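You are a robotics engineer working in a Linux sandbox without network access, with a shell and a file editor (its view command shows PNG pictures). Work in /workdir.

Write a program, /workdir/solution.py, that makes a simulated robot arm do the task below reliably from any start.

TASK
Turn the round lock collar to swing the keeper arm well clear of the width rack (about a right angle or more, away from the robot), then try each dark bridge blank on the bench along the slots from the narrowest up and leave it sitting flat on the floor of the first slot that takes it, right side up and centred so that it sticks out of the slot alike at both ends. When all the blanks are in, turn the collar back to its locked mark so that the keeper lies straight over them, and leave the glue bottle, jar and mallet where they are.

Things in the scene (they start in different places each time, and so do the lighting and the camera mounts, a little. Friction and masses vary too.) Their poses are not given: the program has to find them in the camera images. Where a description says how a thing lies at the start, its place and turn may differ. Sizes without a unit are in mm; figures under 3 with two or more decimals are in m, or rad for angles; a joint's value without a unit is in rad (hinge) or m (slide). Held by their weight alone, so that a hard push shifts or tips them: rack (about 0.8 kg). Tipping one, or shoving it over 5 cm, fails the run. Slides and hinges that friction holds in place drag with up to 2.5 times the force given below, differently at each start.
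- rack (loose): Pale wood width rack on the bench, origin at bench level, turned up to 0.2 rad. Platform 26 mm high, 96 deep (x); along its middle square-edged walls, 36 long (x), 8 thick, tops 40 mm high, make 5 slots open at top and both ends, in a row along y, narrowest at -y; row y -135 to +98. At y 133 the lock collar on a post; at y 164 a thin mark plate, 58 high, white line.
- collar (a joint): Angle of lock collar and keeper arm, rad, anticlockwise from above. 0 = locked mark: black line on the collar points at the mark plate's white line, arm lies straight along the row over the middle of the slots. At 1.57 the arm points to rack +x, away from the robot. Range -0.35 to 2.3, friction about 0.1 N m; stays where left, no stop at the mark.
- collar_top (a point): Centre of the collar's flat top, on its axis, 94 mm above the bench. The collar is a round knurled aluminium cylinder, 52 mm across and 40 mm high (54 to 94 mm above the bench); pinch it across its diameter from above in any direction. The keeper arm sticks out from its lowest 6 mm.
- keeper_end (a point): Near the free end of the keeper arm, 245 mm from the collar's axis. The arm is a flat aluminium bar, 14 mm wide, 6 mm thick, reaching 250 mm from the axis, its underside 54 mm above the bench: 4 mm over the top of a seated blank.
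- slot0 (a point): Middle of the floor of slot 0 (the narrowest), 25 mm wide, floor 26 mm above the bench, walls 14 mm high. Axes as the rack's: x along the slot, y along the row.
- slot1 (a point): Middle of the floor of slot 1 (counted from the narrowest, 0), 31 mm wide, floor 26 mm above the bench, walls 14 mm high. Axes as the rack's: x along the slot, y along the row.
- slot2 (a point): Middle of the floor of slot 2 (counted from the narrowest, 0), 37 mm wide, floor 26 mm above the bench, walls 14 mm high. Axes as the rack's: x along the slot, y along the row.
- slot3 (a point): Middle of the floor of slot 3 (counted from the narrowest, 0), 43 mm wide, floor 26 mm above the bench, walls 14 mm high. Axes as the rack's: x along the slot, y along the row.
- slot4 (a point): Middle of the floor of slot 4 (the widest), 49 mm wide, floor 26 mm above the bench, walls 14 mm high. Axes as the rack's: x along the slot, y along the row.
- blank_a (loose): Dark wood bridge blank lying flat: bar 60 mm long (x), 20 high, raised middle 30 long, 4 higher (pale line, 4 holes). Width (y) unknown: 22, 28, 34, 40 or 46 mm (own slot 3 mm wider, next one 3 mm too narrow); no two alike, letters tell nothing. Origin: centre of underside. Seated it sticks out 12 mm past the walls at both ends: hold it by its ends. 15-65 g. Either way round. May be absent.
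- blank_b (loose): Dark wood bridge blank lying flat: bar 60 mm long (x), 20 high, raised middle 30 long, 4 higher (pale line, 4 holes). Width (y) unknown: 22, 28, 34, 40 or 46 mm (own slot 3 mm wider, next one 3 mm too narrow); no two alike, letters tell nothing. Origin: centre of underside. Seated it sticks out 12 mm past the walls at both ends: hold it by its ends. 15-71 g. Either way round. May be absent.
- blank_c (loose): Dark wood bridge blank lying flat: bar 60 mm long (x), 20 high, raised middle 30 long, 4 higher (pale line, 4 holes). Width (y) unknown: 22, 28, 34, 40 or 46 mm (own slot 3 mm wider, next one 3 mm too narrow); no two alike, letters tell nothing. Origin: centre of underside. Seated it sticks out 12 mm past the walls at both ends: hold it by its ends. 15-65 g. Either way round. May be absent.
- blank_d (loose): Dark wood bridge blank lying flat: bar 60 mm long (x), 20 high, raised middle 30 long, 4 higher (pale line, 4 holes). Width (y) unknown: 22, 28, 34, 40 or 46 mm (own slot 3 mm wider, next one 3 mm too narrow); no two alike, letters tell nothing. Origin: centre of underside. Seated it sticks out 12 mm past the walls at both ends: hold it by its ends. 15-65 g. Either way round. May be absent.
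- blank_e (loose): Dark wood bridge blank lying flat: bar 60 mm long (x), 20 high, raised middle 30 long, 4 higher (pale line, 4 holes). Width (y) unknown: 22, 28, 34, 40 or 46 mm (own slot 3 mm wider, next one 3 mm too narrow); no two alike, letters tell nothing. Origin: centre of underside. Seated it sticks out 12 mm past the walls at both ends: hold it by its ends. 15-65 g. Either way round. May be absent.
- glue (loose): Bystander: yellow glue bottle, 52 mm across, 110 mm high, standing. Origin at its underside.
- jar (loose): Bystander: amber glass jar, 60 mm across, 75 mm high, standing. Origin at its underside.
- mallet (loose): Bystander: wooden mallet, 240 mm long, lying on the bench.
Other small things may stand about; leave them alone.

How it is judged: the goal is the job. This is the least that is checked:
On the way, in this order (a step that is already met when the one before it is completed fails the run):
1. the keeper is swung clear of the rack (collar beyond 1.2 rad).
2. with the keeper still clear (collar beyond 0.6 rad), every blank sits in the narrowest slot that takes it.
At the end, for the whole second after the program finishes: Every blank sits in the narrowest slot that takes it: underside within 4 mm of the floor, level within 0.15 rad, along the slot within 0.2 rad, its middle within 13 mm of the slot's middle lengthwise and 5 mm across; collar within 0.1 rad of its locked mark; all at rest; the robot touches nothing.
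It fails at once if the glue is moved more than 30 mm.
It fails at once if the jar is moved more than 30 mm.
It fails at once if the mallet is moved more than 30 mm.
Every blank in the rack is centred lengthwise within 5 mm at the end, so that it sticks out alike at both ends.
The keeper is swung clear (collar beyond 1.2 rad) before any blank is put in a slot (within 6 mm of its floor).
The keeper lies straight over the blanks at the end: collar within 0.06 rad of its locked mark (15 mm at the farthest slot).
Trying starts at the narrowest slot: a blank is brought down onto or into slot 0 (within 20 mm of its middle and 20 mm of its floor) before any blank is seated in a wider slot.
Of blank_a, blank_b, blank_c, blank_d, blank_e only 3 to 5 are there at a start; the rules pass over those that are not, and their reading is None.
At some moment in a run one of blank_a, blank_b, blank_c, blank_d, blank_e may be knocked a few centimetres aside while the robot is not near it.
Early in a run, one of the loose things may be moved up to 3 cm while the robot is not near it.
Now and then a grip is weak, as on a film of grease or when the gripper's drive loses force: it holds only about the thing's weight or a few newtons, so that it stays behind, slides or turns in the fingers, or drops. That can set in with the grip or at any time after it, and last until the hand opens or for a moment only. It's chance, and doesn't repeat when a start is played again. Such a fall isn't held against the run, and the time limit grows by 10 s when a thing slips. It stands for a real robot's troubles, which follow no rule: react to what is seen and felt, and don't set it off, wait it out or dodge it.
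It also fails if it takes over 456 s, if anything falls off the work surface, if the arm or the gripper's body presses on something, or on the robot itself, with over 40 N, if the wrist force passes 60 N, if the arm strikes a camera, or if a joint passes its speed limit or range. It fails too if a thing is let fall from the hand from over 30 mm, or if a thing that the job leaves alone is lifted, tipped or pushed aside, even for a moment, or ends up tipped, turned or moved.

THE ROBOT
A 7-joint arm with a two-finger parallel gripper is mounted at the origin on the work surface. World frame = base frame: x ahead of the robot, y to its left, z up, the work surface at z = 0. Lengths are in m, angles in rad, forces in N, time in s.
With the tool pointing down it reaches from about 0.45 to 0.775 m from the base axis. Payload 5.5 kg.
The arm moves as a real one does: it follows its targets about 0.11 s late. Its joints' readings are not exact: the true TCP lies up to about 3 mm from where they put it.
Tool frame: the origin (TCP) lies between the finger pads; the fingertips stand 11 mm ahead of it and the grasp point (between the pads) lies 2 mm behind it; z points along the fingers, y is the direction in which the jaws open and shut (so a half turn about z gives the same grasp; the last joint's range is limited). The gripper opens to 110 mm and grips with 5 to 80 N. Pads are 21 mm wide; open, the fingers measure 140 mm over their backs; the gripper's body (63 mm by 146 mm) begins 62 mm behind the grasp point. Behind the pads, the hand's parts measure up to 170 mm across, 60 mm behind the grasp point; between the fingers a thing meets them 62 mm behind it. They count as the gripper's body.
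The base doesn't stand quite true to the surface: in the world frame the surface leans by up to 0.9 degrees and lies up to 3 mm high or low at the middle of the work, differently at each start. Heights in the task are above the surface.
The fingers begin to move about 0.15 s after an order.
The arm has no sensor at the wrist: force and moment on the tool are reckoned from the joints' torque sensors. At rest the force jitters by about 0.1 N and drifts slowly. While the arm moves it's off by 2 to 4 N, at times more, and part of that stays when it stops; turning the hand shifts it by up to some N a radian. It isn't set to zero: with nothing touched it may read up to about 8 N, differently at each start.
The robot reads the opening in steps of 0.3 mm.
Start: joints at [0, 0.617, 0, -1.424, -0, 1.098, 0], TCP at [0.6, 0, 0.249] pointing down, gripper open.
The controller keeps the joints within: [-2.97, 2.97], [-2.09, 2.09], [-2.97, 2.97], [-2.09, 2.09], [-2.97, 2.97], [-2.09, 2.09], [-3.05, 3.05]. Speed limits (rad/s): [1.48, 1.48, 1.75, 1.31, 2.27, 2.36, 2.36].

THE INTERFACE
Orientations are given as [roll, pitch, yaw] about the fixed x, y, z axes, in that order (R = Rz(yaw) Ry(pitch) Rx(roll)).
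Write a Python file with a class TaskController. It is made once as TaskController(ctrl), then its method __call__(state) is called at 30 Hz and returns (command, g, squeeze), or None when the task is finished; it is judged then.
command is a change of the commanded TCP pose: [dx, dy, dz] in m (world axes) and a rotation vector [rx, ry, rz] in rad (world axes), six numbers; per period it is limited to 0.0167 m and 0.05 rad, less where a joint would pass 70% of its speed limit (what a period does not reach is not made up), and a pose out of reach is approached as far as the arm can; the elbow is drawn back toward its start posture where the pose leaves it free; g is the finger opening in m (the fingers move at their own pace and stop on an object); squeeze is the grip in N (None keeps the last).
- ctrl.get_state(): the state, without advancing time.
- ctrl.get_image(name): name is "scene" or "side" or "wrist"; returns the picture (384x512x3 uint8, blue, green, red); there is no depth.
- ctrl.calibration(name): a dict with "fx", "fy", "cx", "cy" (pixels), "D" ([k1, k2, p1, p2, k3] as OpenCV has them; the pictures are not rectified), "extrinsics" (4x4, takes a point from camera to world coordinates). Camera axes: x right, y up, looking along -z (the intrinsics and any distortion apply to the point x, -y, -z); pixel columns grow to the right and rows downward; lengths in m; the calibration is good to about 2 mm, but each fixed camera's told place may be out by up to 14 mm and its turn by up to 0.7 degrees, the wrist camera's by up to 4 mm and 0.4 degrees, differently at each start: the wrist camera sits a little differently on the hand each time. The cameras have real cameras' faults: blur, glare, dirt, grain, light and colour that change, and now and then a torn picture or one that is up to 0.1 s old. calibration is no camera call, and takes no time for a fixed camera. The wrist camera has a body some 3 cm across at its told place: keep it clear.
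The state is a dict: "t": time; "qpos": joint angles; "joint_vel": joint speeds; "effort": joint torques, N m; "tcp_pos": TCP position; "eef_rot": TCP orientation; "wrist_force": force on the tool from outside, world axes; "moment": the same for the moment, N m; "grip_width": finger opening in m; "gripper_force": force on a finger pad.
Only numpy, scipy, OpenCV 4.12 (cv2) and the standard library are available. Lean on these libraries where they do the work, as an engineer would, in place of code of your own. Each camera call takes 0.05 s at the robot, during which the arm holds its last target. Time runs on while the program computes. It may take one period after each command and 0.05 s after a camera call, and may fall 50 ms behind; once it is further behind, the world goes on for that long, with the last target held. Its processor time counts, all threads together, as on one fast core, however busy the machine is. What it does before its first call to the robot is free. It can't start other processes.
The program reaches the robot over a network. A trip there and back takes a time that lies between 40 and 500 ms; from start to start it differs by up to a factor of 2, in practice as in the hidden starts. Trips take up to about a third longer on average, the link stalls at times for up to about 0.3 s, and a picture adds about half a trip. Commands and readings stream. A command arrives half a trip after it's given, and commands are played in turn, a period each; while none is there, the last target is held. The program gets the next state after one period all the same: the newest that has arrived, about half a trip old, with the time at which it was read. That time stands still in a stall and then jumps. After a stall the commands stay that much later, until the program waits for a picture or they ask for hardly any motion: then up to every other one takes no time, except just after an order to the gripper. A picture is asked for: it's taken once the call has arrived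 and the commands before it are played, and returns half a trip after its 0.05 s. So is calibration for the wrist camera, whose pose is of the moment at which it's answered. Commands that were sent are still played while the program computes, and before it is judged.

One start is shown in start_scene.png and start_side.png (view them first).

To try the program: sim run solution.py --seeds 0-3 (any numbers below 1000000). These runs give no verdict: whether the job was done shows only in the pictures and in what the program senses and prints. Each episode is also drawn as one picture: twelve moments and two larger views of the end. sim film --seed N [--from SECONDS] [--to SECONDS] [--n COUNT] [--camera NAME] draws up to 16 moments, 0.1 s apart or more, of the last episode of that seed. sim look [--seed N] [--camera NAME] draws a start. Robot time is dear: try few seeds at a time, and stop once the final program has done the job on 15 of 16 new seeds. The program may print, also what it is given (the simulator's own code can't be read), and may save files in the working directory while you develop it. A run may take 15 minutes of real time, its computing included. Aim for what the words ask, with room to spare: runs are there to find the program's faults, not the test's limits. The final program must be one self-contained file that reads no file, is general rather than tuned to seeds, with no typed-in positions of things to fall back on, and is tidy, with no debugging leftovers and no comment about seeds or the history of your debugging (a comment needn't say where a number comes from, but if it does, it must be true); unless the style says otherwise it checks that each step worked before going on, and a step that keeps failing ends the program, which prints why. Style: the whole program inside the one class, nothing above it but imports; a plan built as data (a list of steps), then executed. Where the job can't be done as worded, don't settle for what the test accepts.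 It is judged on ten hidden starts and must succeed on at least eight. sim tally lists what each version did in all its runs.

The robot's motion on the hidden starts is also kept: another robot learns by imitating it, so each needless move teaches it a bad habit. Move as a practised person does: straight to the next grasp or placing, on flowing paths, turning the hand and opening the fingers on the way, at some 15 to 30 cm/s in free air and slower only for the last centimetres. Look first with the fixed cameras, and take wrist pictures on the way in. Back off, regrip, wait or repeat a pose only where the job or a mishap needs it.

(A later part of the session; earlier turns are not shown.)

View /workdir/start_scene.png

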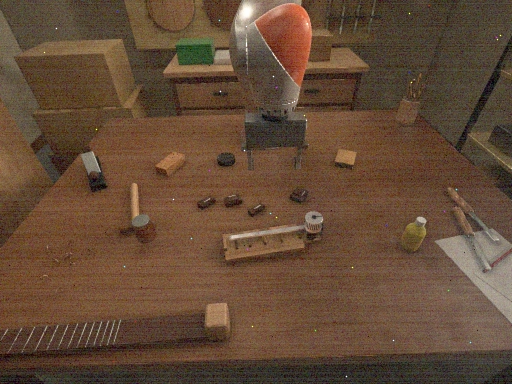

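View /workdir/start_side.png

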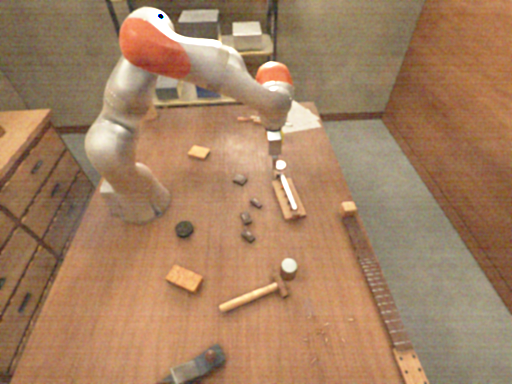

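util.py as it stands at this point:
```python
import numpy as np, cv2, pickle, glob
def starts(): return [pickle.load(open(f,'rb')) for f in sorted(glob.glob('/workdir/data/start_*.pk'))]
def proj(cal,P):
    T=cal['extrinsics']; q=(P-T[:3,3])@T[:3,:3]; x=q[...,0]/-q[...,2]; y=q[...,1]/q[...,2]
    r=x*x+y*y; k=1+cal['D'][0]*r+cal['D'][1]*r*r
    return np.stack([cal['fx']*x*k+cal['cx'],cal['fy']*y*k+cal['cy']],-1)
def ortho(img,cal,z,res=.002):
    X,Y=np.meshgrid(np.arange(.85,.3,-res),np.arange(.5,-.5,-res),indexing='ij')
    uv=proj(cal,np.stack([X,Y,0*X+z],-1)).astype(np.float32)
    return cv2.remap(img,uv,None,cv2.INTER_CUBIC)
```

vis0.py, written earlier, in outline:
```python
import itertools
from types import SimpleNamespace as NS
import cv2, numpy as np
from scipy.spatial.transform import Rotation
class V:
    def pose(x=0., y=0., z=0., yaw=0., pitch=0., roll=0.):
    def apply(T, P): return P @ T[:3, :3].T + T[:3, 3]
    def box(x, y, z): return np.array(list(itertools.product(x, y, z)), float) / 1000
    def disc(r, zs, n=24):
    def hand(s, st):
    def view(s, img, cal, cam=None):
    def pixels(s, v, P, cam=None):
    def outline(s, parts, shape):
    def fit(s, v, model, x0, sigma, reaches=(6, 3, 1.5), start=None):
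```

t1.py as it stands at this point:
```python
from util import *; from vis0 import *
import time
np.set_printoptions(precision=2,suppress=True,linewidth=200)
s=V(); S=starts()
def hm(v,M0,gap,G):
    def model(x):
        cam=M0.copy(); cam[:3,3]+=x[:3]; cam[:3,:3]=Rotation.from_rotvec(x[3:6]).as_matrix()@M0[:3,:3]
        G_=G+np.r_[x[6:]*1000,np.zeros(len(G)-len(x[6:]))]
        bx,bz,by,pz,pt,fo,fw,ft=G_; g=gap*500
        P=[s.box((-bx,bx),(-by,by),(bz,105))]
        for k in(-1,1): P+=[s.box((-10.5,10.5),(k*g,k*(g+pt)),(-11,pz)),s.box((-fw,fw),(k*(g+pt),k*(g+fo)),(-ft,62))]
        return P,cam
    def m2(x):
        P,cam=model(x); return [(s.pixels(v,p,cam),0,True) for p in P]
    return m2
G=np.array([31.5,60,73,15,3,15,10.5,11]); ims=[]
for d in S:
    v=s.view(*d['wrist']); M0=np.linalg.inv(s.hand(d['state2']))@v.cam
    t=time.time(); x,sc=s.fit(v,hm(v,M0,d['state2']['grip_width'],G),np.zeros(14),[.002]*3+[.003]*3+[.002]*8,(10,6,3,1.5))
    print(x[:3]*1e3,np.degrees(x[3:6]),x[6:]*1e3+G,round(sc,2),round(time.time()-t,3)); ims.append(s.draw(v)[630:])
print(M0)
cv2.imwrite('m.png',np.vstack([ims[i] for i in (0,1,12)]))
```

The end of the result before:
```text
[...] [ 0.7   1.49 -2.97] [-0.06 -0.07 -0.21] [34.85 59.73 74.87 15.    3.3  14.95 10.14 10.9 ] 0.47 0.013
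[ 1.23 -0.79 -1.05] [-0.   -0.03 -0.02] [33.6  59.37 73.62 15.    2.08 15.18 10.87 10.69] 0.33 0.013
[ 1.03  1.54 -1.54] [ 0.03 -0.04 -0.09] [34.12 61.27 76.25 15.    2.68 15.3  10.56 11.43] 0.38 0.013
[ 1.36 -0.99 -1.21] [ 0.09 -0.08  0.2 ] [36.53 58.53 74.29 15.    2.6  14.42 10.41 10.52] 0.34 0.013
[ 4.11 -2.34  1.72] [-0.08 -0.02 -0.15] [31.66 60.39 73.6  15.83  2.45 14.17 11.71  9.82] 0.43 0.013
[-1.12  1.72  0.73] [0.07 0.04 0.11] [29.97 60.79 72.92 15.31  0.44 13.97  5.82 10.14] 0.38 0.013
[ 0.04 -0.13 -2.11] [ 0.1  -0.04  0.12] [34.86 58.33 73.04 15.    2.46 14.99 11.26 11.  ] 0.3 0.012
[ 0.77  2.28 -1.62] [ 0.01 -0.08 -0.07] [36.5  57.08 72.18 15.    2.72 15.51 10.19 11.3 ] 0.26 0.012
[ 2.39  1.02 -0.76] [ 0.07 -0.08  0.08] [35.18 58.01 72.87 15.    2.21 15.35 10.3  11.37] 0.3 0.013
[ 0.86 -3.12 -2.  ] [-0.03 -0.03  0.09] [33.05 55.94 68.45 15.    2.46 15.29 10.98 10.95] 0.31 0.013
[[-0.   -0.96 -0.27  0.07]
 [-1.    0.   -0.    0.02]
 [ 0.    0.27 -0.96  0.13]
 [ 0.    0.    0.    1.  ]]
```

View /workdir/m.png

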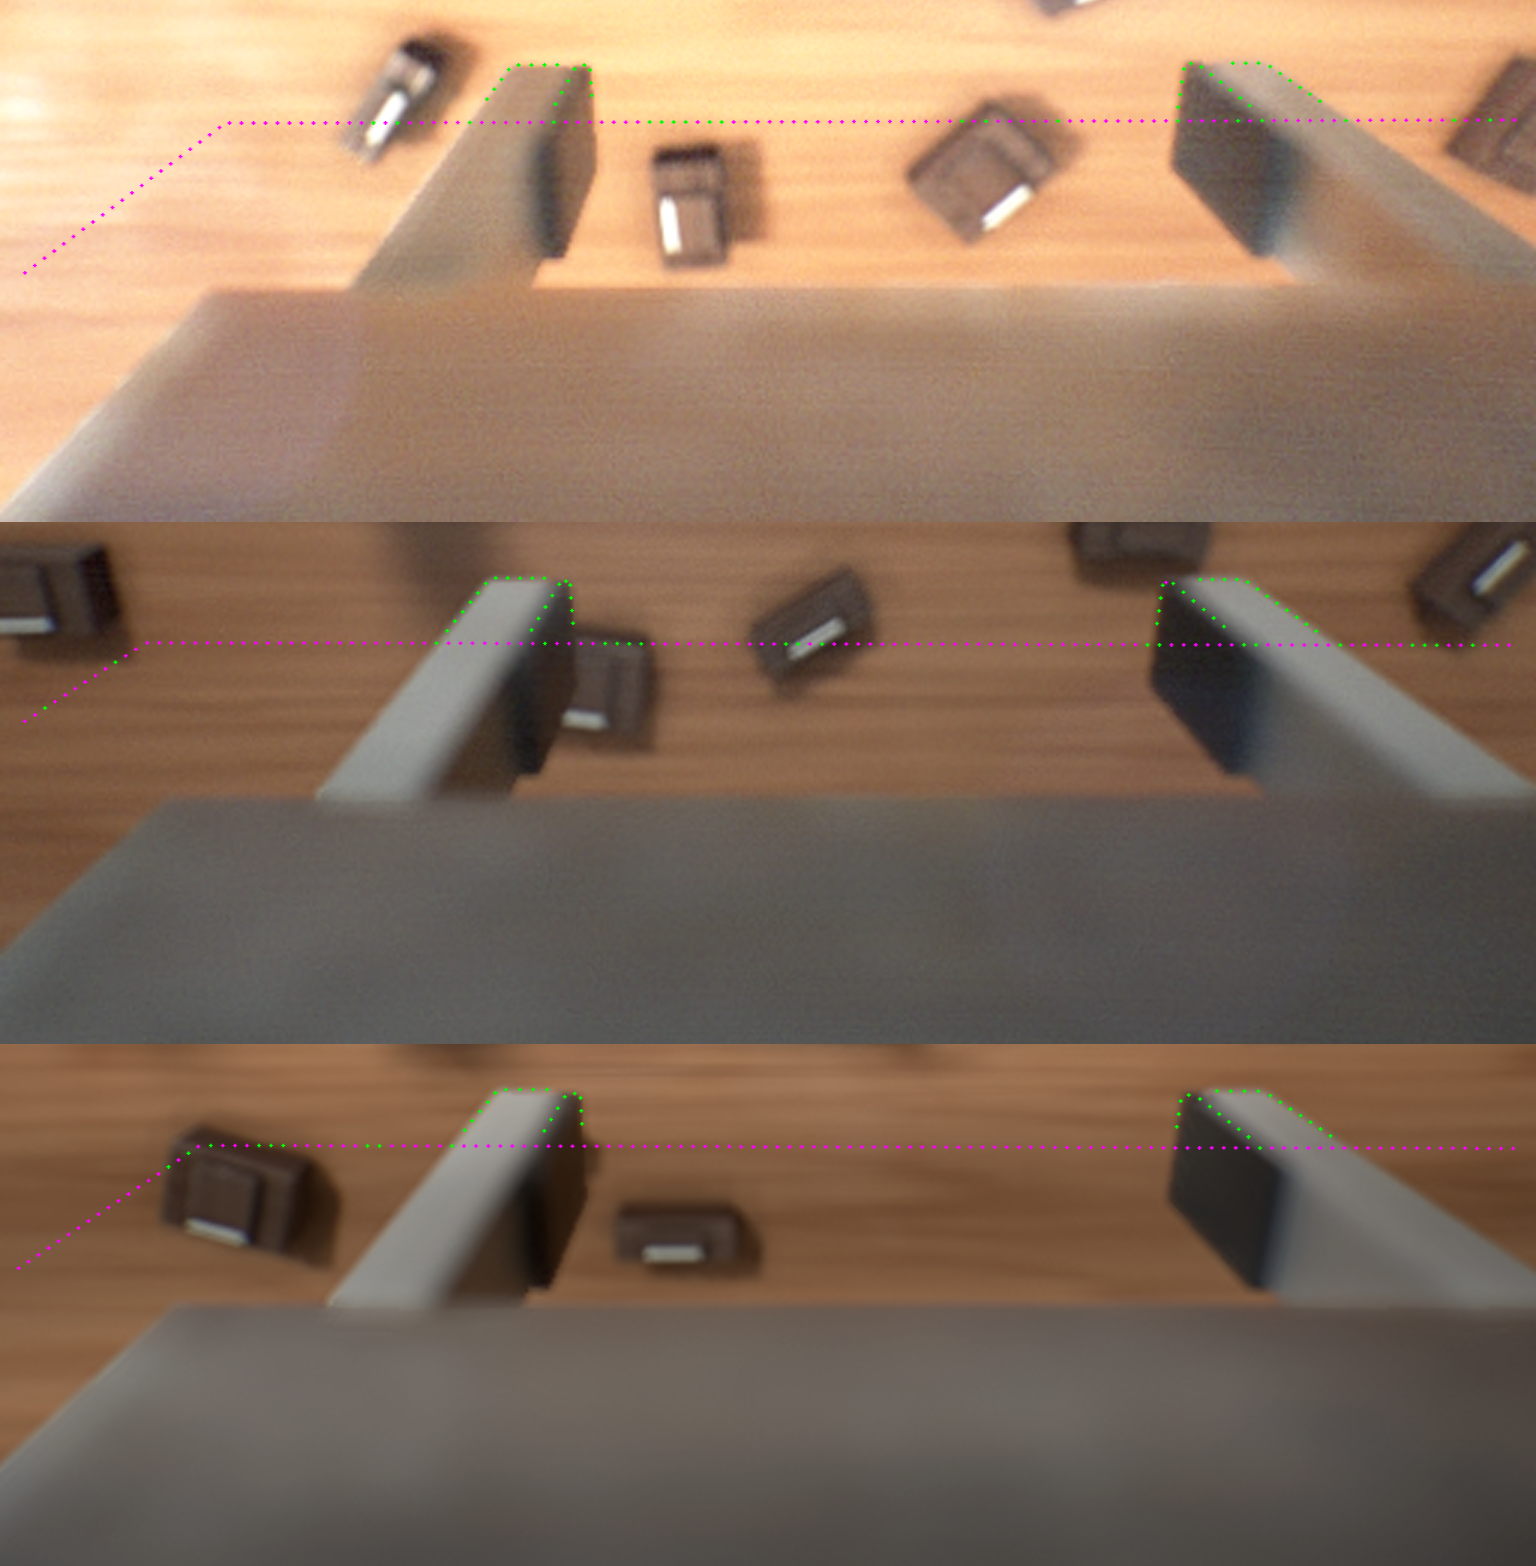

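```bash
cd /workdir; sed -i 's/G=np.array(\[31.5,60,73,15,3,15,10.5,11\])/G=np.array([19.5,66,73,15,2.7,15,10.5,11])/; s/\[.002\]\*8,/[.002,.002,.00001,.002,.001,.0005,.0005,.0001],/' t1.py; python3 t1.py
```

View /workdir/m.png

```text
[ 3.34  1.64 -1.34] [-0.08 -0.13 -0.18] [22.52 64.19 73.   17.37  2.99 14.46 11.04 10.98] 0.65 0.015
[ 2.83 -2.38 -0.56] [-0.04 -0.1  -0.06] [23.46 65.09 73.   17.4   2.22 14.93 11.33 11.01] 0.69 0.015
[ 1.11  0.53 -1.64] [ 0.03 -0.09 -0.03] [23.52 65.   73.   19.34  2.6  14.58 11.07 10.99] 0.68 0.014
[4.16 0.77 0.33] [ 0.14 -0.07  0.2 ] [23.05 64.87 73.   20.34  2.52 15.44 10.78 11.01] 0.63 0.014
[0.62 0.34 3.05] [-0.02 -0.13 -0.18] [23.64 64.84 73.   19.33  2.54 14.7  11.2  10.99] 0.62 0.014
[-1.35  1.01  1.65] [0.2  0.02 0.2 ] [23.23 64.83 73.   15.75  2.29 15.08 11.09 11.01] 0.73 0.014
[ 1.21  1.57 -2.81] [-0.01 -0.08 -0.11] [23.09 64.94 73.   15.86  3.54 14.99 10.71 10.99] 0.74 0.014
[ 1.37 -0.79 -1.16] [-0.   -0.05 -0.06] [23.3  64.51 73.   19.76  2.35 15.16 11.   11.  ] 0.66 0.014
[ 1.45  1.46 -1.14] [ 0.13 -0.01 -0.03] [22.78 64.55 73.   16.28  3.09 15.31 10.84 11.01] 0.68 0.014
[ 2.1  -0.98 -0.95] [ 0.17 -0.06  0.21] [23.17 65.   73.   17.86  3.17 14.81 10.78 11.  ] 0.65 0.014
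[ 3.68 -1.88  1.7 ] [-0.15 -0.08 -0.09] [23.32 64.67 73.   19.95  2.26 14.78 10.98 11.  ] 0.69 0.014
[4.15 0.74 1.16] [ 0.32 -0.17  0.11] [22.84 64.42 73.   15.78  2.95 15.22 10.91 11.  ] 0.67 0.014
[ 0.19 -0.22 -2.21] [ 0.1  -0.03  0.03] [23.31 65.08 73.   16.09  2.49 15.02 11.26 11.01] 0.74 0.014
[ 1.53  1.83 -1.93] [ 0.21 -0.    0.08] [22.83 64.66 73.   16.02  2.65 15.2  10.88 11.01] 0.69 0.014
[ 3.08  1.03 -0.63] [ 0.01 -0.07 -0.03] [22.73 64.47 73.   16.1   2.75 15.28 10.87 11.01] 0.7 0.014
[ 0.63 -3.29 -2.37] [-0.02 -0.14  0.05] [23.63 64.87 73.   15.83  2.34 15.15 11.15 11.  ] 0.72 0.014
[[-0.   -0.96 -0.27  0.07]
 [-1.    0.   -0.    0.02]
 [ 0.    0.27 -0.96  0.13]
 [ 0.    0.    0.    1.  ]]
```

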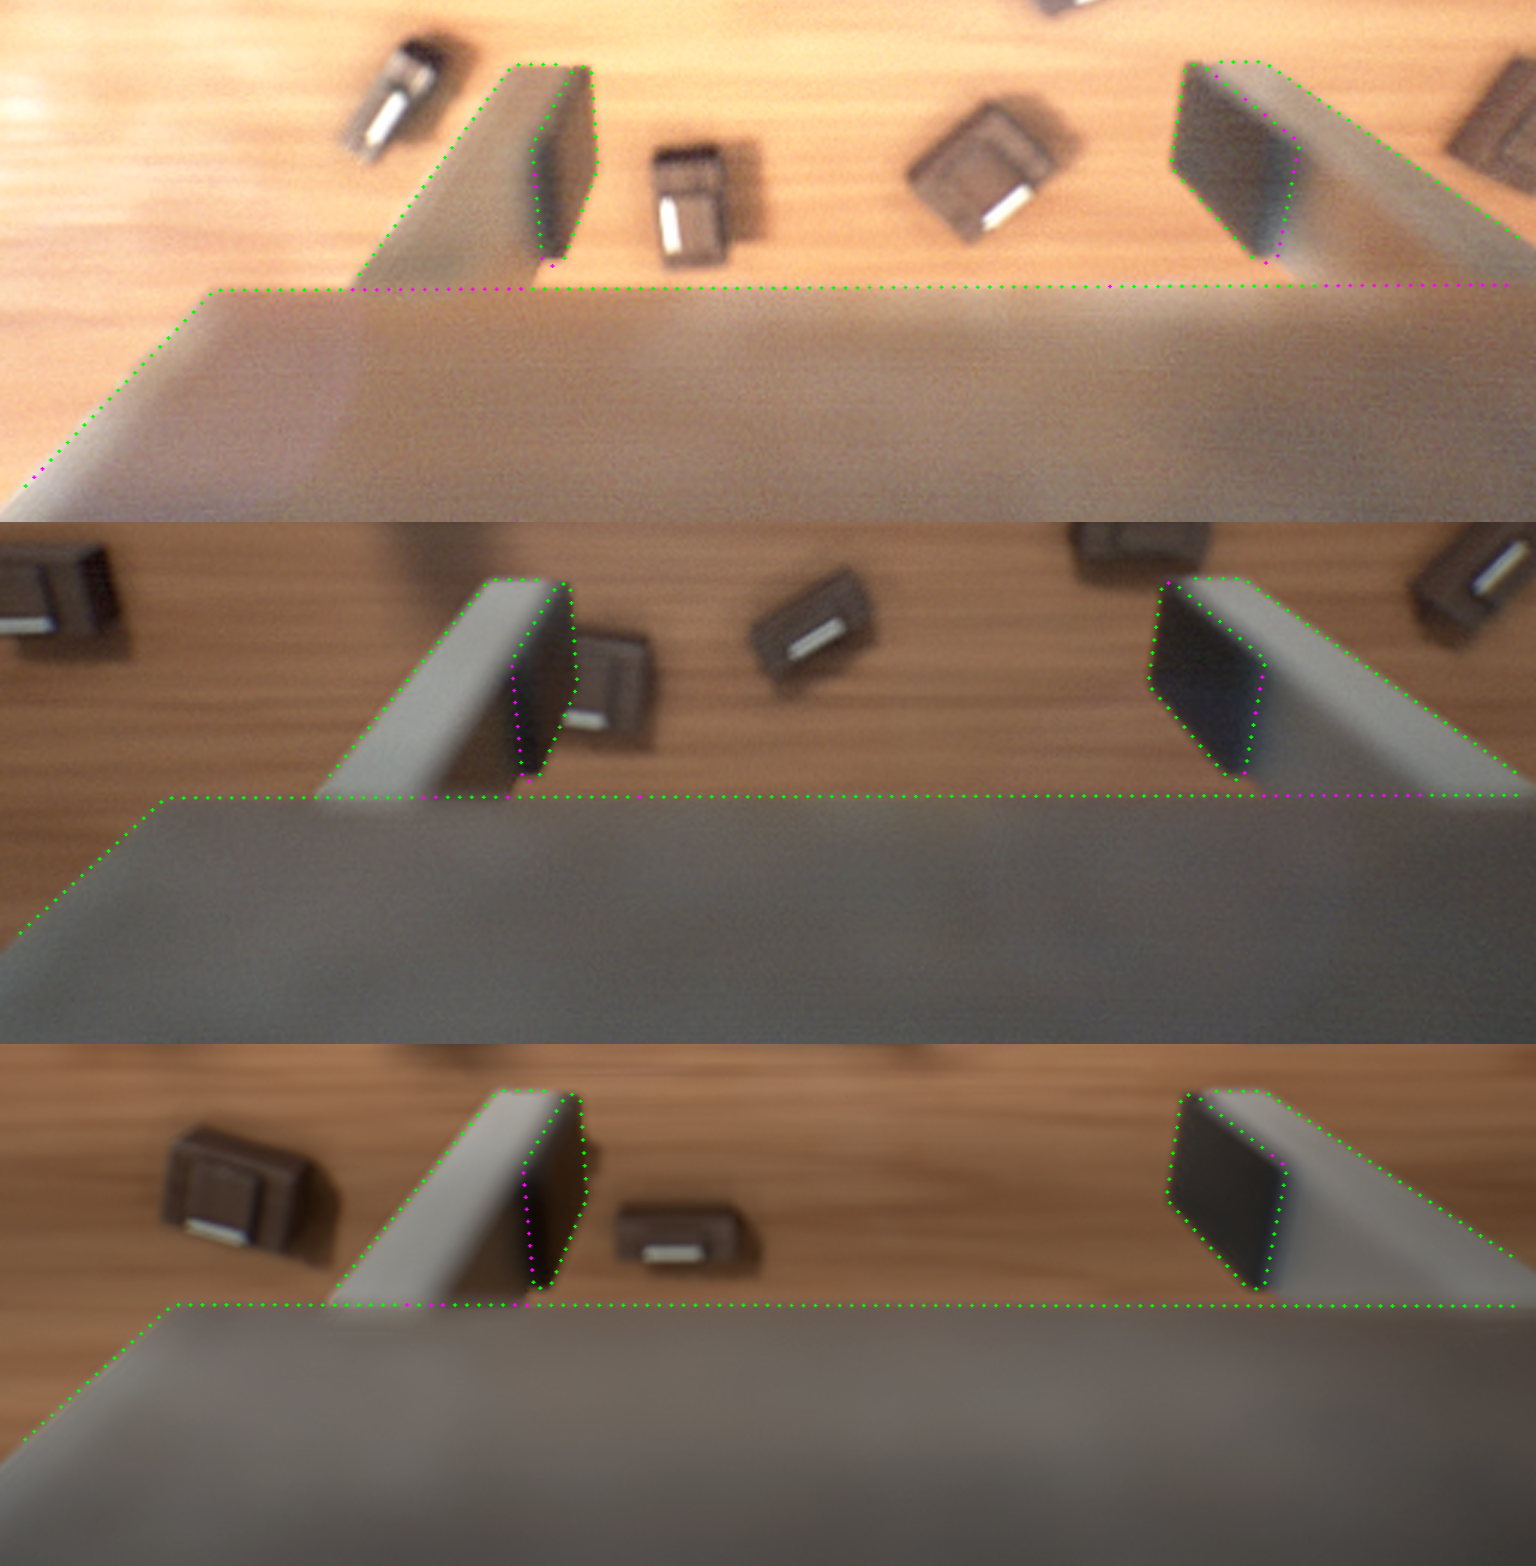

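```bash
cd /workdir; cat > t2.py <<'E'
from util import *; from vis0 import *
from scipy.optimize import least_squares
np.set_printoptions(precision=2,suppress=True,linewidth=200)
s=V(); log,pics=pickle.load(open('data/probe2.pk','rb'))
vs=[]; obs=[]
L=np.array([[.53,.35,.024],[.48,.1,.024],[.485,0,.024],[.545,-.155,.024],[.52,-.32,.024]])
for i,(t,im,st,cal,p) in enumerate(pics):
    v=s.view(im,cal); v.H=s.hand(st); vs.append(v)
    g=v.img.min(2)
    for k,uv in enumerate(s.pixels(v,L)):
        r=int(.035*267/(v.cam[2,3]-.02)); u,w=np.rint(uv).astype(int)
        if not(10<u<502 and 10<w<290): continue
        x0,y0=max(u-r,0),max(w-r,0); roi=g[y0:min(w+r,295),x0:u+r]
        th=roi-cv2.medianBlur((roi*255).astype(np.uint8),21)/255
        if th.max()<.2: continue
        n,lab,stt,c=cv2.connectedComponentsWithStats((th>th.max()*.5).astype(np.uint8))
        j=lab.flat[th.argmax()]
        if stt[j,0]==0 or stt[j,1]==0 or stt[j,0]+stt[j,2]>=roi.shape[1] or stt[j,1]+stt[j,3]>=roi.shape[0]: continue
        obs.append((i,k if (k!=2 or i<7) else 5,*(c[j]+[x0,y0])))
obs=np.array(obs); L=np.vstack([L,L[2]])
M0=np.linalg.inv(vs[0].H)@vs[0].cam
def res(x):
    M=M0.copy(); M[:3,3]+=x[:3]/1e3; M[:3,:3]=Rotation.from_rotvec(np.radians(x[3:6])).as_matrix()@M0[:3,:3]
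    P=L+x[9:].reshape(-1,3)/1e3
    r=[(s.pixels(vs[int(i)],P[int(k)],vs[int(i)].H@M)-[255.5,191.5])*(1+x[6]/100)+[255.5,191.5]+x[7:9]-[u,w] for i,k,u,w in obs]
    return np.r_[np.ravel(r),x[:3]/[10,10,.1]-[0,0,-5],x[3:6]/3,x[6]/3,x[7:9]/pr]
for pr in(.01,10):
  o=least_squares(res,np.zeros(27),loss='cauchy',f_scale=.5); print(o.x[:9],o.cost,(L*1e3+o.x[9:].reshape(-1,3))[:,2]); print(np.sqrt(np.diag(np.linalg.inv(o.jac.T@o.jac)))[:9]*.5)
print(np.c_[obs,res(o.x)[:2*len(obs)].reshape(-1,2)])
E
python3 t2.py
```

```text
[-2.21 -3.63 -0.5   0.21 -0.49  0.69 -1.36 -0.   -0.  ] 0.7219302642228608 [-896.23 -587.09   28.96   26.41  -46.51   25.  ]
Traceback (most recent call last):
  File "/workdir/t2.py", line 28, in <module>
    o=least_squares(res,np.zeros(27),loss='cauchy',f_scale=.5); print(o.x[:9],o.cost,(L*1e3+o.x[9:].reshape(-1,3))[:,2]); print(np.sqrt(np.diag(np.linalg.inv(o.jac.T@o.jac)))[:9]*.5)
                                                                                                                                                ~~~~~~~~~~~~~^^^^^^^^^^^^^^^
numpy.linalg.LinAlgError: Singular matrix
```

```bash
cd /workdir; cat > t2.py <<'E'
from util import *; from vis0 import *
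from scipy.optimize import least_squares
np.set_printoptions(precision=2,suppress=True,linewidth=200)
s=V(); log,pics=pickle.load(open('data/probe2.pk','rb'))
vs=[]
for i,(t,im,st,cal,p) in enumerate(pics):
    v=s.view(im,cal); v.H=s.hand(st); vs.append(v)
    g=np.log(v.img[...,2]+.05); v.hp=g-cv2.GaussianBlur(g,(0,0),6)
    bad=(cv2.GaussianBlur(np.abs(v.hp),(0,0),3)>.06)|(v.img.max(2)>.85)|(v.img[...,2]<.45)|(v.img[...,2]-v.img[...,0]<.15); bad[225:]=1; bad[:4]=1;bad[:,:4]=1;bad[:,-4:]=1
    v.ok=1-cv2.dilate(bad.astype(np.uint8),np.ones((15,15))).astype(np.float32)
M0=np.linalg.inv(vs[0].H)@vs[0].cam
X,Y=np.meshgrid(np.arange(.35,.9,.0008),np.arange(-.25,.45,.0008),indexing='ij')
def cams(x):
    M=M0.copy(); M[:3,3]+=x[:3]/1e3; M[:3,:3]=Rotation.from_rotvec(np.radians(x[3:6])).as_matrix()@M0[:3,:3]
    return [v.H@M for v in vs]
def px(x,i,P,C): return (s.pixels(vs[i],P,C[i])-[255.5,191.5])*(1+x[6]/100)+[255.5,191.5]+x[7:9]
def plane(x,X,Y): return np.stack([X,Y,x[9]/1e3+np.radians(x[10])*(X-.6)+np.radians(x[11])*Y],-1)
def back(x,i,uv,C):
    q=np.c_[((uv-x[7:9]-[255.5,191.5])/(1+x[6]/100))/[vs[i].K[0,0],vs[i].K[1,1]],np.ones(len(uv))]@C[i][:3,:3].T; o=C[i][:3,3]
    n=np.array([-np.radians(x[10]),-np.radians(x[11]),1]); t=(np.array([.6,0,x[9]/1e3])-o)@n/(q@n); return o+t[:,None]*q
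x=np.zeros(12); x[:3]=[2.8,-2.4,-.5]
for it in range(3):
    C=cams(x); P=plane(x,X,Y); O=[]
    for i,v in enumerate(vs):
        uv=px(x,i,P,C).astype(np.float32); o=cv2.remap(v.hp,uv,None,cv2.INTER_LINEAR); O.append((cv2.GaussianBlur(o,(0,0),1),cv2.remap(v.ok,uv,None,0)))
    obs=[];r=28;m=12 if it==0 else 6
    for i in range(1,16):
      for j in range(i+1,16):
        ok=cv2.erode(O[i][1]*O[j][1],np.ones((2*r,2*r)))
        for a in range(50,X.shape[0]-50,25):
          for b in range(50,X.shape[1]-50,25):
            if ok[a,b]:
                R=cv2.matchTemplate(O[j][0][a-r-m:a+r+m+1,b-r-m:b+r+m+1],O[i][0][a-r:a+r+1,b-r:b+r+1],cv2.TM_CCOEFF_NORMED)
                p,q=np.unravel_index(R.argmax(),R.shape)
                if R.max()>.75 and 0<p<2*m and 0<q<2*m:
                    f=lambda l,c,h:.5*(l-h)/(l-2*c+h)
                    d=np.array([p-m+f(*R[p-1:p+2,q]),q-m+f(*R[p,q-1:q+2])])*.0008
                    obs.append((i,j,*px(x,i,P[a,b],C),*px(x,j,plane(x,X[a,b]+d[0],Y[a,b]+d[1]),C)))
    obs=np.array(obs)
    def res(x,pr):
        C=cams(x); out=[]
        for i,j in {(int(a),int(b)) for a,b in obs[:,:2]}:
            o=obs[(obs[:,0]==i)&(obs[:,1]==j)]
            out.append(((back(x,i,o[:,2:4],C)-back(x,j,o[:,4:6],C))[:,:2]*[1e3,200]).ravel())
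        return np.r_[np.concatenate(out),(x[2]+.5)*10,x[6:9]/pr]
    for pr in (10,.001):
        o=least_squares(res,x,loss='cauchy',f_scale=.3,args=(pr,)); print(len(obs),o.x,round(o.cost,1),np.median(abs(o.fun)))
    x=o.x
E
python3 t2.py
```

```text
549 [ 2.28 -1.68 -0.5  -0.24 -0.04  0.39  0.33  0.34  0.32  0.38 -0.66  0.05] 25.3 0.12761756351747922
549 [ 2.29 -1.61 -0.5  -0.17 -0.04  0.37  0.    0.    0.    0.88 -0.77  0.13] 25.6 0.13064116926426067
467 [ 2.35 -1.98 -0.5  -0.2  -0.09  0.37  0.31  0.14  0.12  0.4  -0.66  0.1 ] 14.8 0.10745207083862063
467 [ 2.36 -1.93 -0.5  -0.18 -0.05  0.35  0.    0.   -0.    0.87 -0.69  0.16] 15.0 0.11152918808449153
469 [ 2.39 -1.99 -0.5  -0.25 -0.06  0.4   0.35  0.38  0.31  0.47 -0.55  0.04] 14.8 0.10742673165093503
469 [ 2.38 -1.95 -0.5  -0.18 -0.05  0.36  0.    0.   -0.    0.91 -0.68  0.14] 15.0 0.108670490544302
```

```bash
cd /workdir; cat >> vis0.py <<'E'
    def hand_solids(s,gap):
        g=gap*500; P=[s.box((-23.1,23.1),(-73,73),(64.7,105))]
        for k in(-1,1): P+=[s.box((-10.5,10.5),(k*g,k*(g+2.7)),(-11,16)),s.box((-11,11),(k*(g+2.7),k*(g+15)),(-11,62))]
        return P
    def calib(s,v,H,gap):
        M0=np.linalg.inv(H)@v.cam; P=s.hand_solids(gap)
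        def M(x):
            m=s.pose(0,0,0,*x[3:])@M0; m[:3,3]=M0[:3,3]+x[:3]; return m
        def model(x):
            m=M(x); return [(s.pixels(v,p,m),0,True) for p in P]
        x,sc=s.fit(v,model,np.zeros(6),[.002]*3+[.003]*3,(10,6,3,1.5))
        return M(x)
    def ortho(s,v,z,xs,ys):
        X,Y=np.meshgrid(xs,ys,indexing='ij')
        return cv2.remap(v.img,s.pixels(v,np.stack([X,Y,0*X+z],-1)).astype(np.float32),None,cv2.INTER_LINEAR,borderMode=cv2.BORDER_REPLICATE)
    def coarse_rack(s,v):
        xs=np.arange(.42,.88,.002); ys=np.arange(-.36,.36,.002)
        o=np.log(s.ortho(v,.026,xs,ys)[...,1]+.05); o=np.clip(o-cv2.GaussianBlur(o,(0,0),6),-.12,.12)
        best=(-1,)
        for yaw in np.arange(-.3,.31,.03):
            t=np.zeros((111,171),np.float32); c=s.apply(s.pose(yaw=yaw),s.box((-48,48),(-135,98),(0,))[[0,1,3,2]])[:,1::-1]/.002+[85,55]
            cv2.fillConvexPoly(t,np.rint(c).astype(np.int32),1.); t-=cv2.GaussianBlur(t,(0,0),6)
            _,m,_,(j,i)=cv2.minMaxLoc(cv2.matchTemplate(o,t,cv2.TM_CCORR_NORMED))
            best=max(best,(m,xs[i+55],ys[j+85],yaw))
        return best
E
cat > t3.py <<'E'
from util import *; from vis0 import *
import time,sys
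np.set_printoptions(precision=2,suppress=True,linewidth=200)
s=V(); s.GAMMA=float(sys.argv[1]); S=starts()
def rm(v,H,gap,walls=True):
    hp=[(s.pixels(v,s.apply(H,p)),None,True) for p in s.hand_solids(gap)]
    def model(x):
        T=s.pose(*x[:6]); K=T@s.pose(0,.133,0,x[6]); G=np.r_[x[7:]*1e3,np.zeros(6)]
        f=lambda T,p:s.pixels(v,s.apply(T,p))
        P=[(f(K,s.disc(26+G[0],[94])),0,False),(f(K,s.disc(26,[54,94])),None,True),(f(K,s.box((-7-G[1],7+G[1]),(-250,0),(60,))),0,False),(f(K,s.box((-7,7),(-250,0),(54,60))),None,True)]
        for y in (-135,-102,-63,-18,33,90): P+=[(f(T,s.box((-18,18),(y,y+8),(40,))),0,False),(f(T,s.box((-18,18),(y,y+8),(26,40))),0,True)]
        return hp+P+[(f(T,s.box((-48-G[2],48+G[2]),(-135-G[3],98+G[4]),(26,))),1,False)]
    return model
ims=[];X=[]
for d in S:
    v=s.view(*d['wrist']); H=s.hand(d['state2']); gap=d['state2']['grip_width']; v.cam=H@s.calib(v,H,gap)
    t=time.time(); c=s.coarse_rack(v); c2=s.coarse_rack(s.view(*d['scene'])); m=rm(v,H,gap)
    best=max(((lambda r:(r[1],r[0]))(s.fit(v,m,[c[1],c[2],0,c[3],0,0,a],[.004,.004,.003,.03,.008,.008,.05],(5,2.5))) for a in np.arange(-.3,.4,.07)),key=lambda r:r[0])
    x=np.r_[best[1],np.zeros(5)]; x0=x.copy(); x0[[2,4,5]]=0
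    x,sc=s.fit(v,m,x0,[.004,.004,.003,.03,.008,.008,.05]+[.002]*5,(3,1.5,1.5),start=x)
    print(np.array(c),np.array(c2),x[:3]*1e3,x[3].round(3),np.degrees(x[4:6]),x[6].round(3),x[7:]*1e3,round(sc,2),round(time.time()-t,2)); X.append(x)
    u=s.pixels(v,x[:3]).astype(int)*3; im=cv2.copyMakeBorder(s.draw(v),500,500,500,500,0); ims.append(im[u[1]+330:u[1]+650,u[0]+30:u[0]+830])
print(np.median(X,0)*1e3,np.std(X,0)*1e3,s.dbg.sd*1e3)
cv2.imwrite('m.png',np.vstack([np.hstack(ims[i:i+2]) for i in range(0,12,2)]))
E
python3 t3.py 2.2 | tail -3; python3 t3.py 1
```

View /workdir/m.png

```text
[0.38 0.69 0.1  0.15] [0.32 0.67 0.11 0.03] [686.09 104.9    1.12] 0.141 [-0.05 -0.22] -0.12 [ 0.08 -0.11  0.06 -0.49 -0.48] 0.76 0.22
[ 0.41  0.63  0.08 -0.18] [ 0.47  0.63  0.08 -0.18] [627.86  80.8    0.38] -0.185 [0.21 0.14] -0.015 [-0.19  0.25 -0.4  -0.62 -0.07] 0.78 0.21
[ 651.85    2.16    0.85 -103.6     0.92   -0.85   -5.16    0.     -0.39   -0.11   -0.21   -0.36] [ 42.87  69.1    1.92 126.95   5.37   3.54 105.22   0.41   0.51   0.32   0.28   0.57] [0.2  0.21 0.44 1.75 4.76 5.81 1.58 0.25 0.13 0.16 0.53 0.51]
[ 0.45  0.68 -0.1  -0.21] [ 0.43  0.66 -0.1  -0.18] [678.93 -95.64   2.05] -0.197 [0.06 0.09] -0.054 [ 1.06  1.22  0.79 -0.12  1.52] 0.66 0.22
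[0.51 0.64 0.06 0.18] [0.33 0.65 0.06 0.18] [638.47  59.72  -0.66] 0.18 [ 0.67 -0.47] 0.186 [ 0.33  0.34  0.74 -0.57  0.39] 0.69 0.21
[0.48 0.56 0.09 0.03] [0.49 0.57 0.08 0.03] [565.99  87.1    1.49] 0.032 [-0.42 -0.01] 0.102 [ 0.33 -0.16  0.17 -0.05  0.19] 0.71 0.21
[ 0.49  0.65  0.08 -0.18] [ 0.48  0.65  0.09 -0.15] [650.3   84.23   2.38] -0.166 [-0.01  0.28] 0.025 [ 1.21 -0.12  0.03  0.02 -0.18] 0.71 0.21
[ 0.45  0.65 -0.   -0.18] [ 0.47  0.64 -0.01 -0.18] [653.9   -0.13   3.61] -0.171 [-0.04 -0.18] 0.148 [ 0.41  0.09  0.01 -0.01 -0.32] 0.73 0.21
[ 0.52  0.7  -0.   -0.09] [ 0.46  0.7  -0.01 -0.09] [697.33  -3.75   1.15] -0.09 [0.46 0.08] -0.058 [ 0.25 -0.08  0.31 -0.76  0.21] 0.72 0.21
[ 0.49  0.59 -0.03 -0.06] [ 0.42  0.59 -0.03 -0.03] [588.91 -27.28   3.53] -0.054 [-0.27  0.06] 0.175 [ 0.28 -0.17  0.22 -0.09 -0.35] 0.65 0.21
[ 0.5   0.68  0.   -0.12] [ 0.45  0.66  0.01 -0.09] [676.56   3.82   3.88] -0.109 [-0.35 -0.28] 0.03 [ 0.49  0.15  0.33 -0.4   0.14] 0.75 0.21
[0.47 0.69 0.05 0.09] [0.49 0.68 0.05 0.12] [685.11  49.02  -0.96] 0.108 [ 0.65 -0.29] 0.077 [ 0.48 -0.15  0.19  0.03 -0.47] 0.72 0.21
[ 0.47  0.59 -0.06  0.09] [ 0.38  0.61 -0.07  0.12] [593.26 -62.08   0.6 ] 0.112 [ 0.  -0.3] -0.147 [0.53 0.84 0.47 0.01 0.25] 0.71 0.21
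[ 0.49  0.68 -0.1  -0.15] [ 0.48  0.68 -0.09 -0.15] [ 682.86 -101.73    0.11] -0.143 [0.34 0.08] 0.005 [0.16 0.07 0.14 0.22 1.2 ] 0.71 0.21
[ 0.41  0.58 -0.06 -0.21] [ 0.33  0.56 -0.13 -0.18] [576.76 -59.08  -6.62] -0.197 [0.43 0.47] -0.079 [-0.37  0.93  1.21  0.01  0.82] 0.44 0.21
[ 0.42  0.62  0.1  -0.12] [ 0.41  0.64  0.1  -0.18] [626.02 102.01   2.92] -0.134 [-0.05 -0.16] -0.057 [ 0.61  0.73  0.61 -0.23  0.08] 0.73 0.21
[ 0.48  0.69 -0.05 -0.09] [ 0.33  0.69 -0.05 -0.09] [691.45 -45.36   0.84] -0.098 [ 0.36 -0.14] -0.144 [ 0.14 -0.09 -0.01 -0.57 -0.33] 0.7 0.22
[0.42 0.69 0.1  0.15] [0.31 0.68 0.11 0.12] [685.77 104.03   1.8 ] 0.14 [ 0.15 -0.36] -0.12 [ 0.31  0.39  0.39 -0.36 -0.04] 0.73 0.21
[ 0.45  0.63  0.08 -0.18] [ 0.43  0.63  0.08 -0.18] [627.21  80.37   1.33] -0.185 [0.41 0.13] -0.015 [ 0.16  0.66 -0.15 -0.66  0.3 ] 0.76 0.21
[ 652.1     1.84    1.41 -103.32    1.79   -1.32   -4.91    0.33    0.12    0.27   -0.11    0.16] [ 42.79  68.96   2.43 126.91   5.75   4.29 105.32   0.35   0.44   0.34   0.28   0.54] [0.2  0.22 0.45 1.78 4.83 5.86 1.6  0.26 0.13 0.17 0.54 0.52]
```

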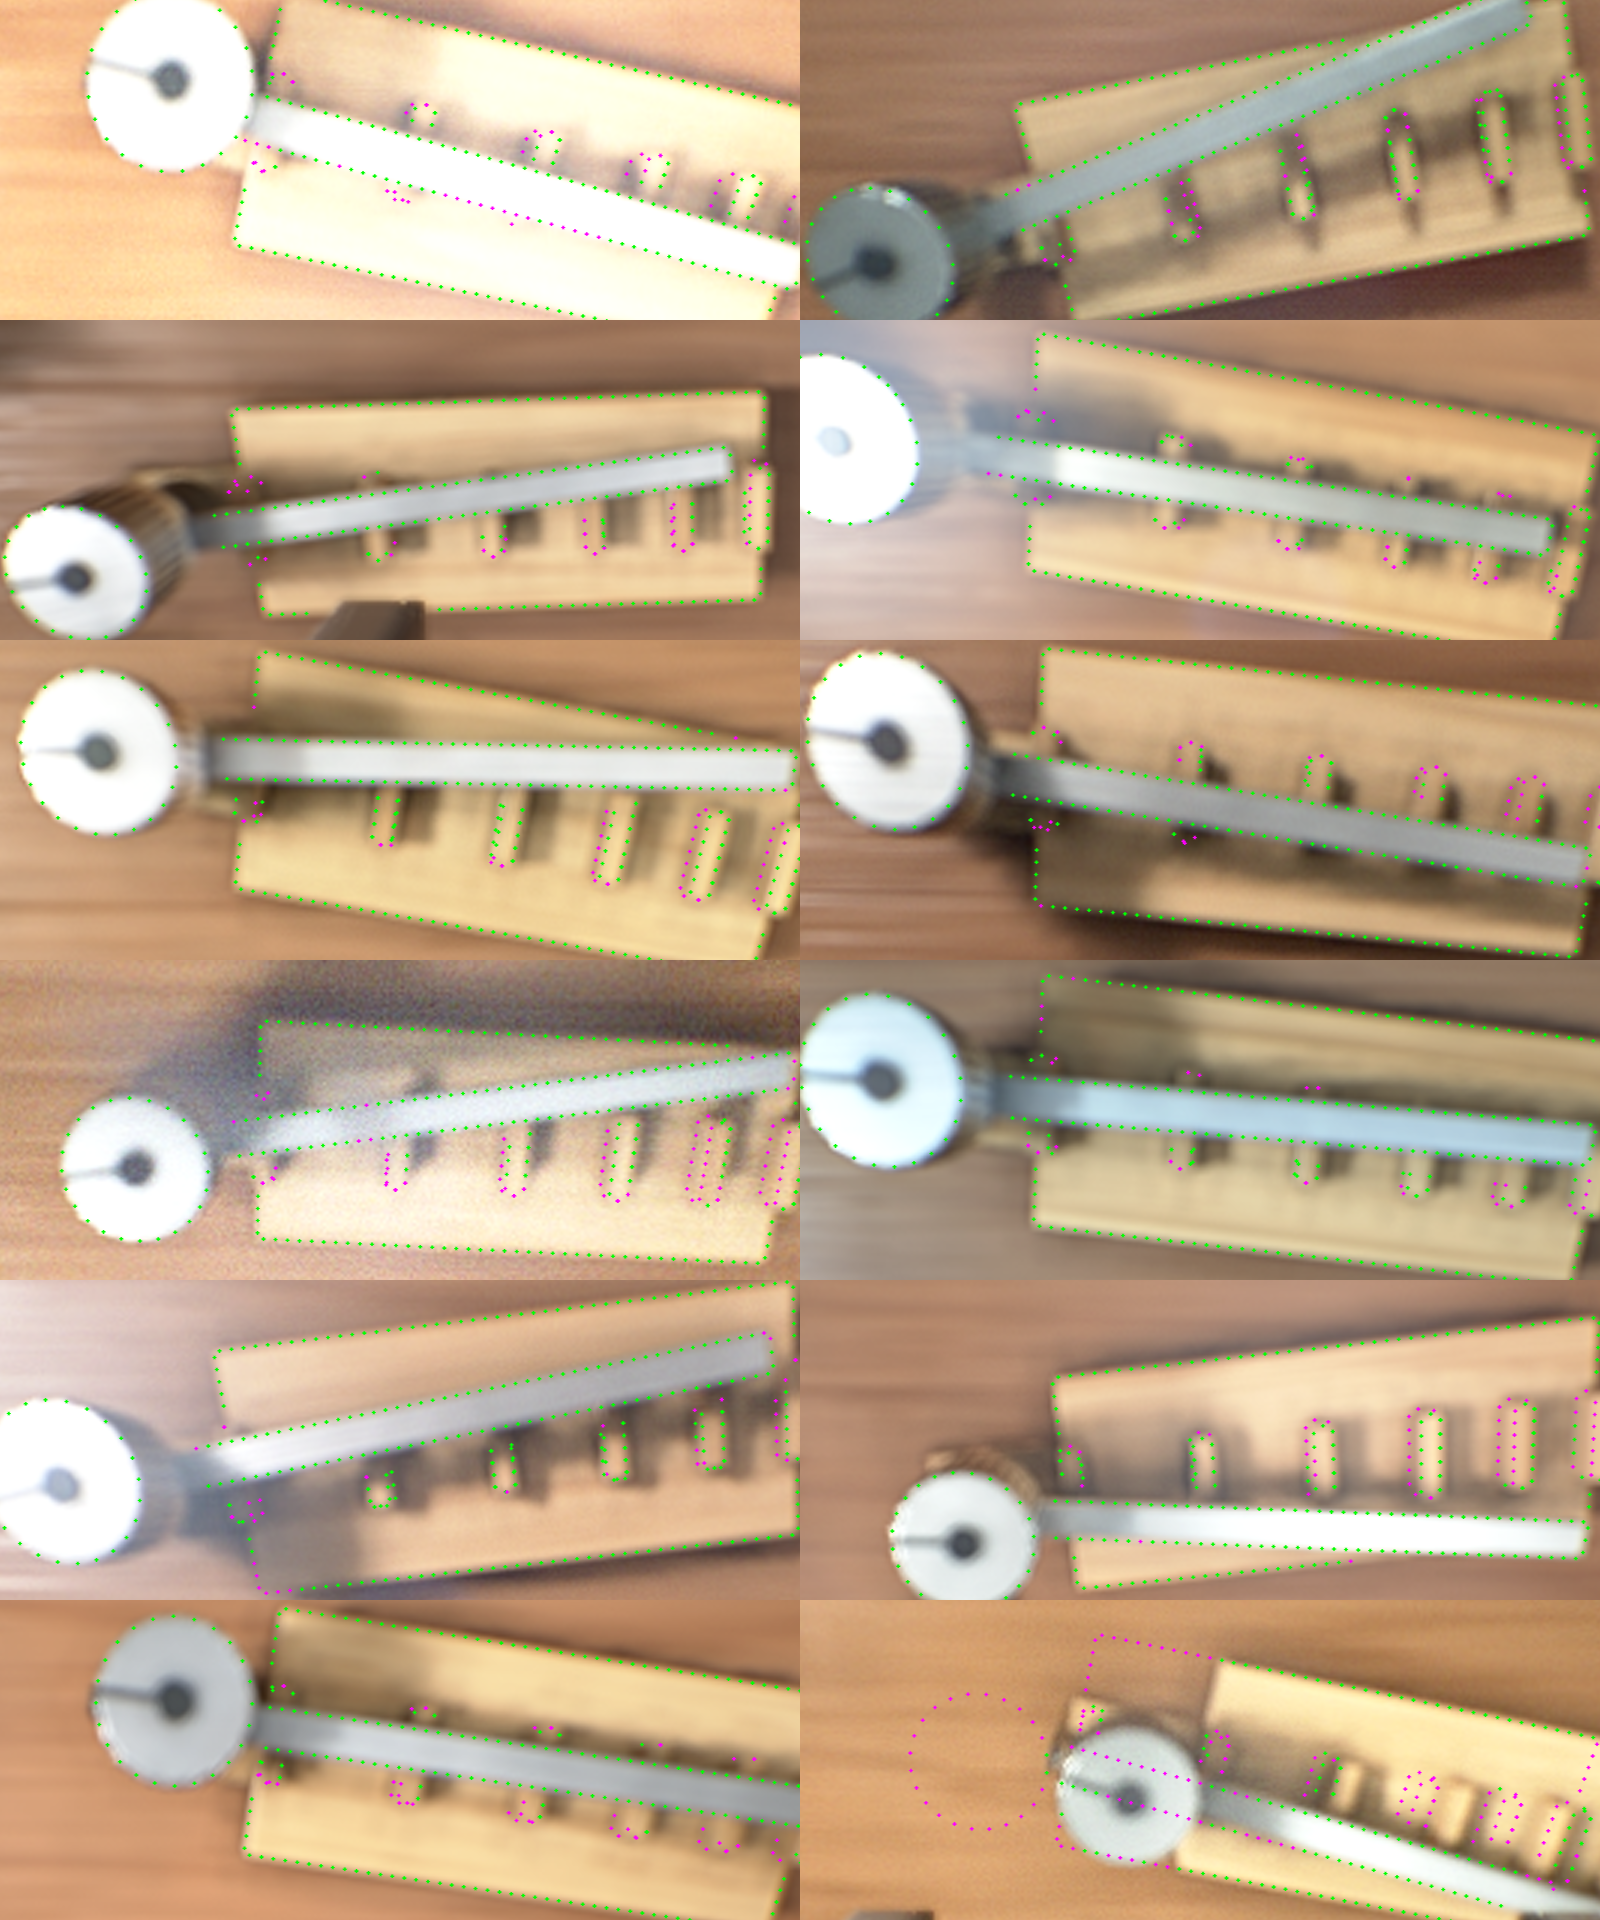

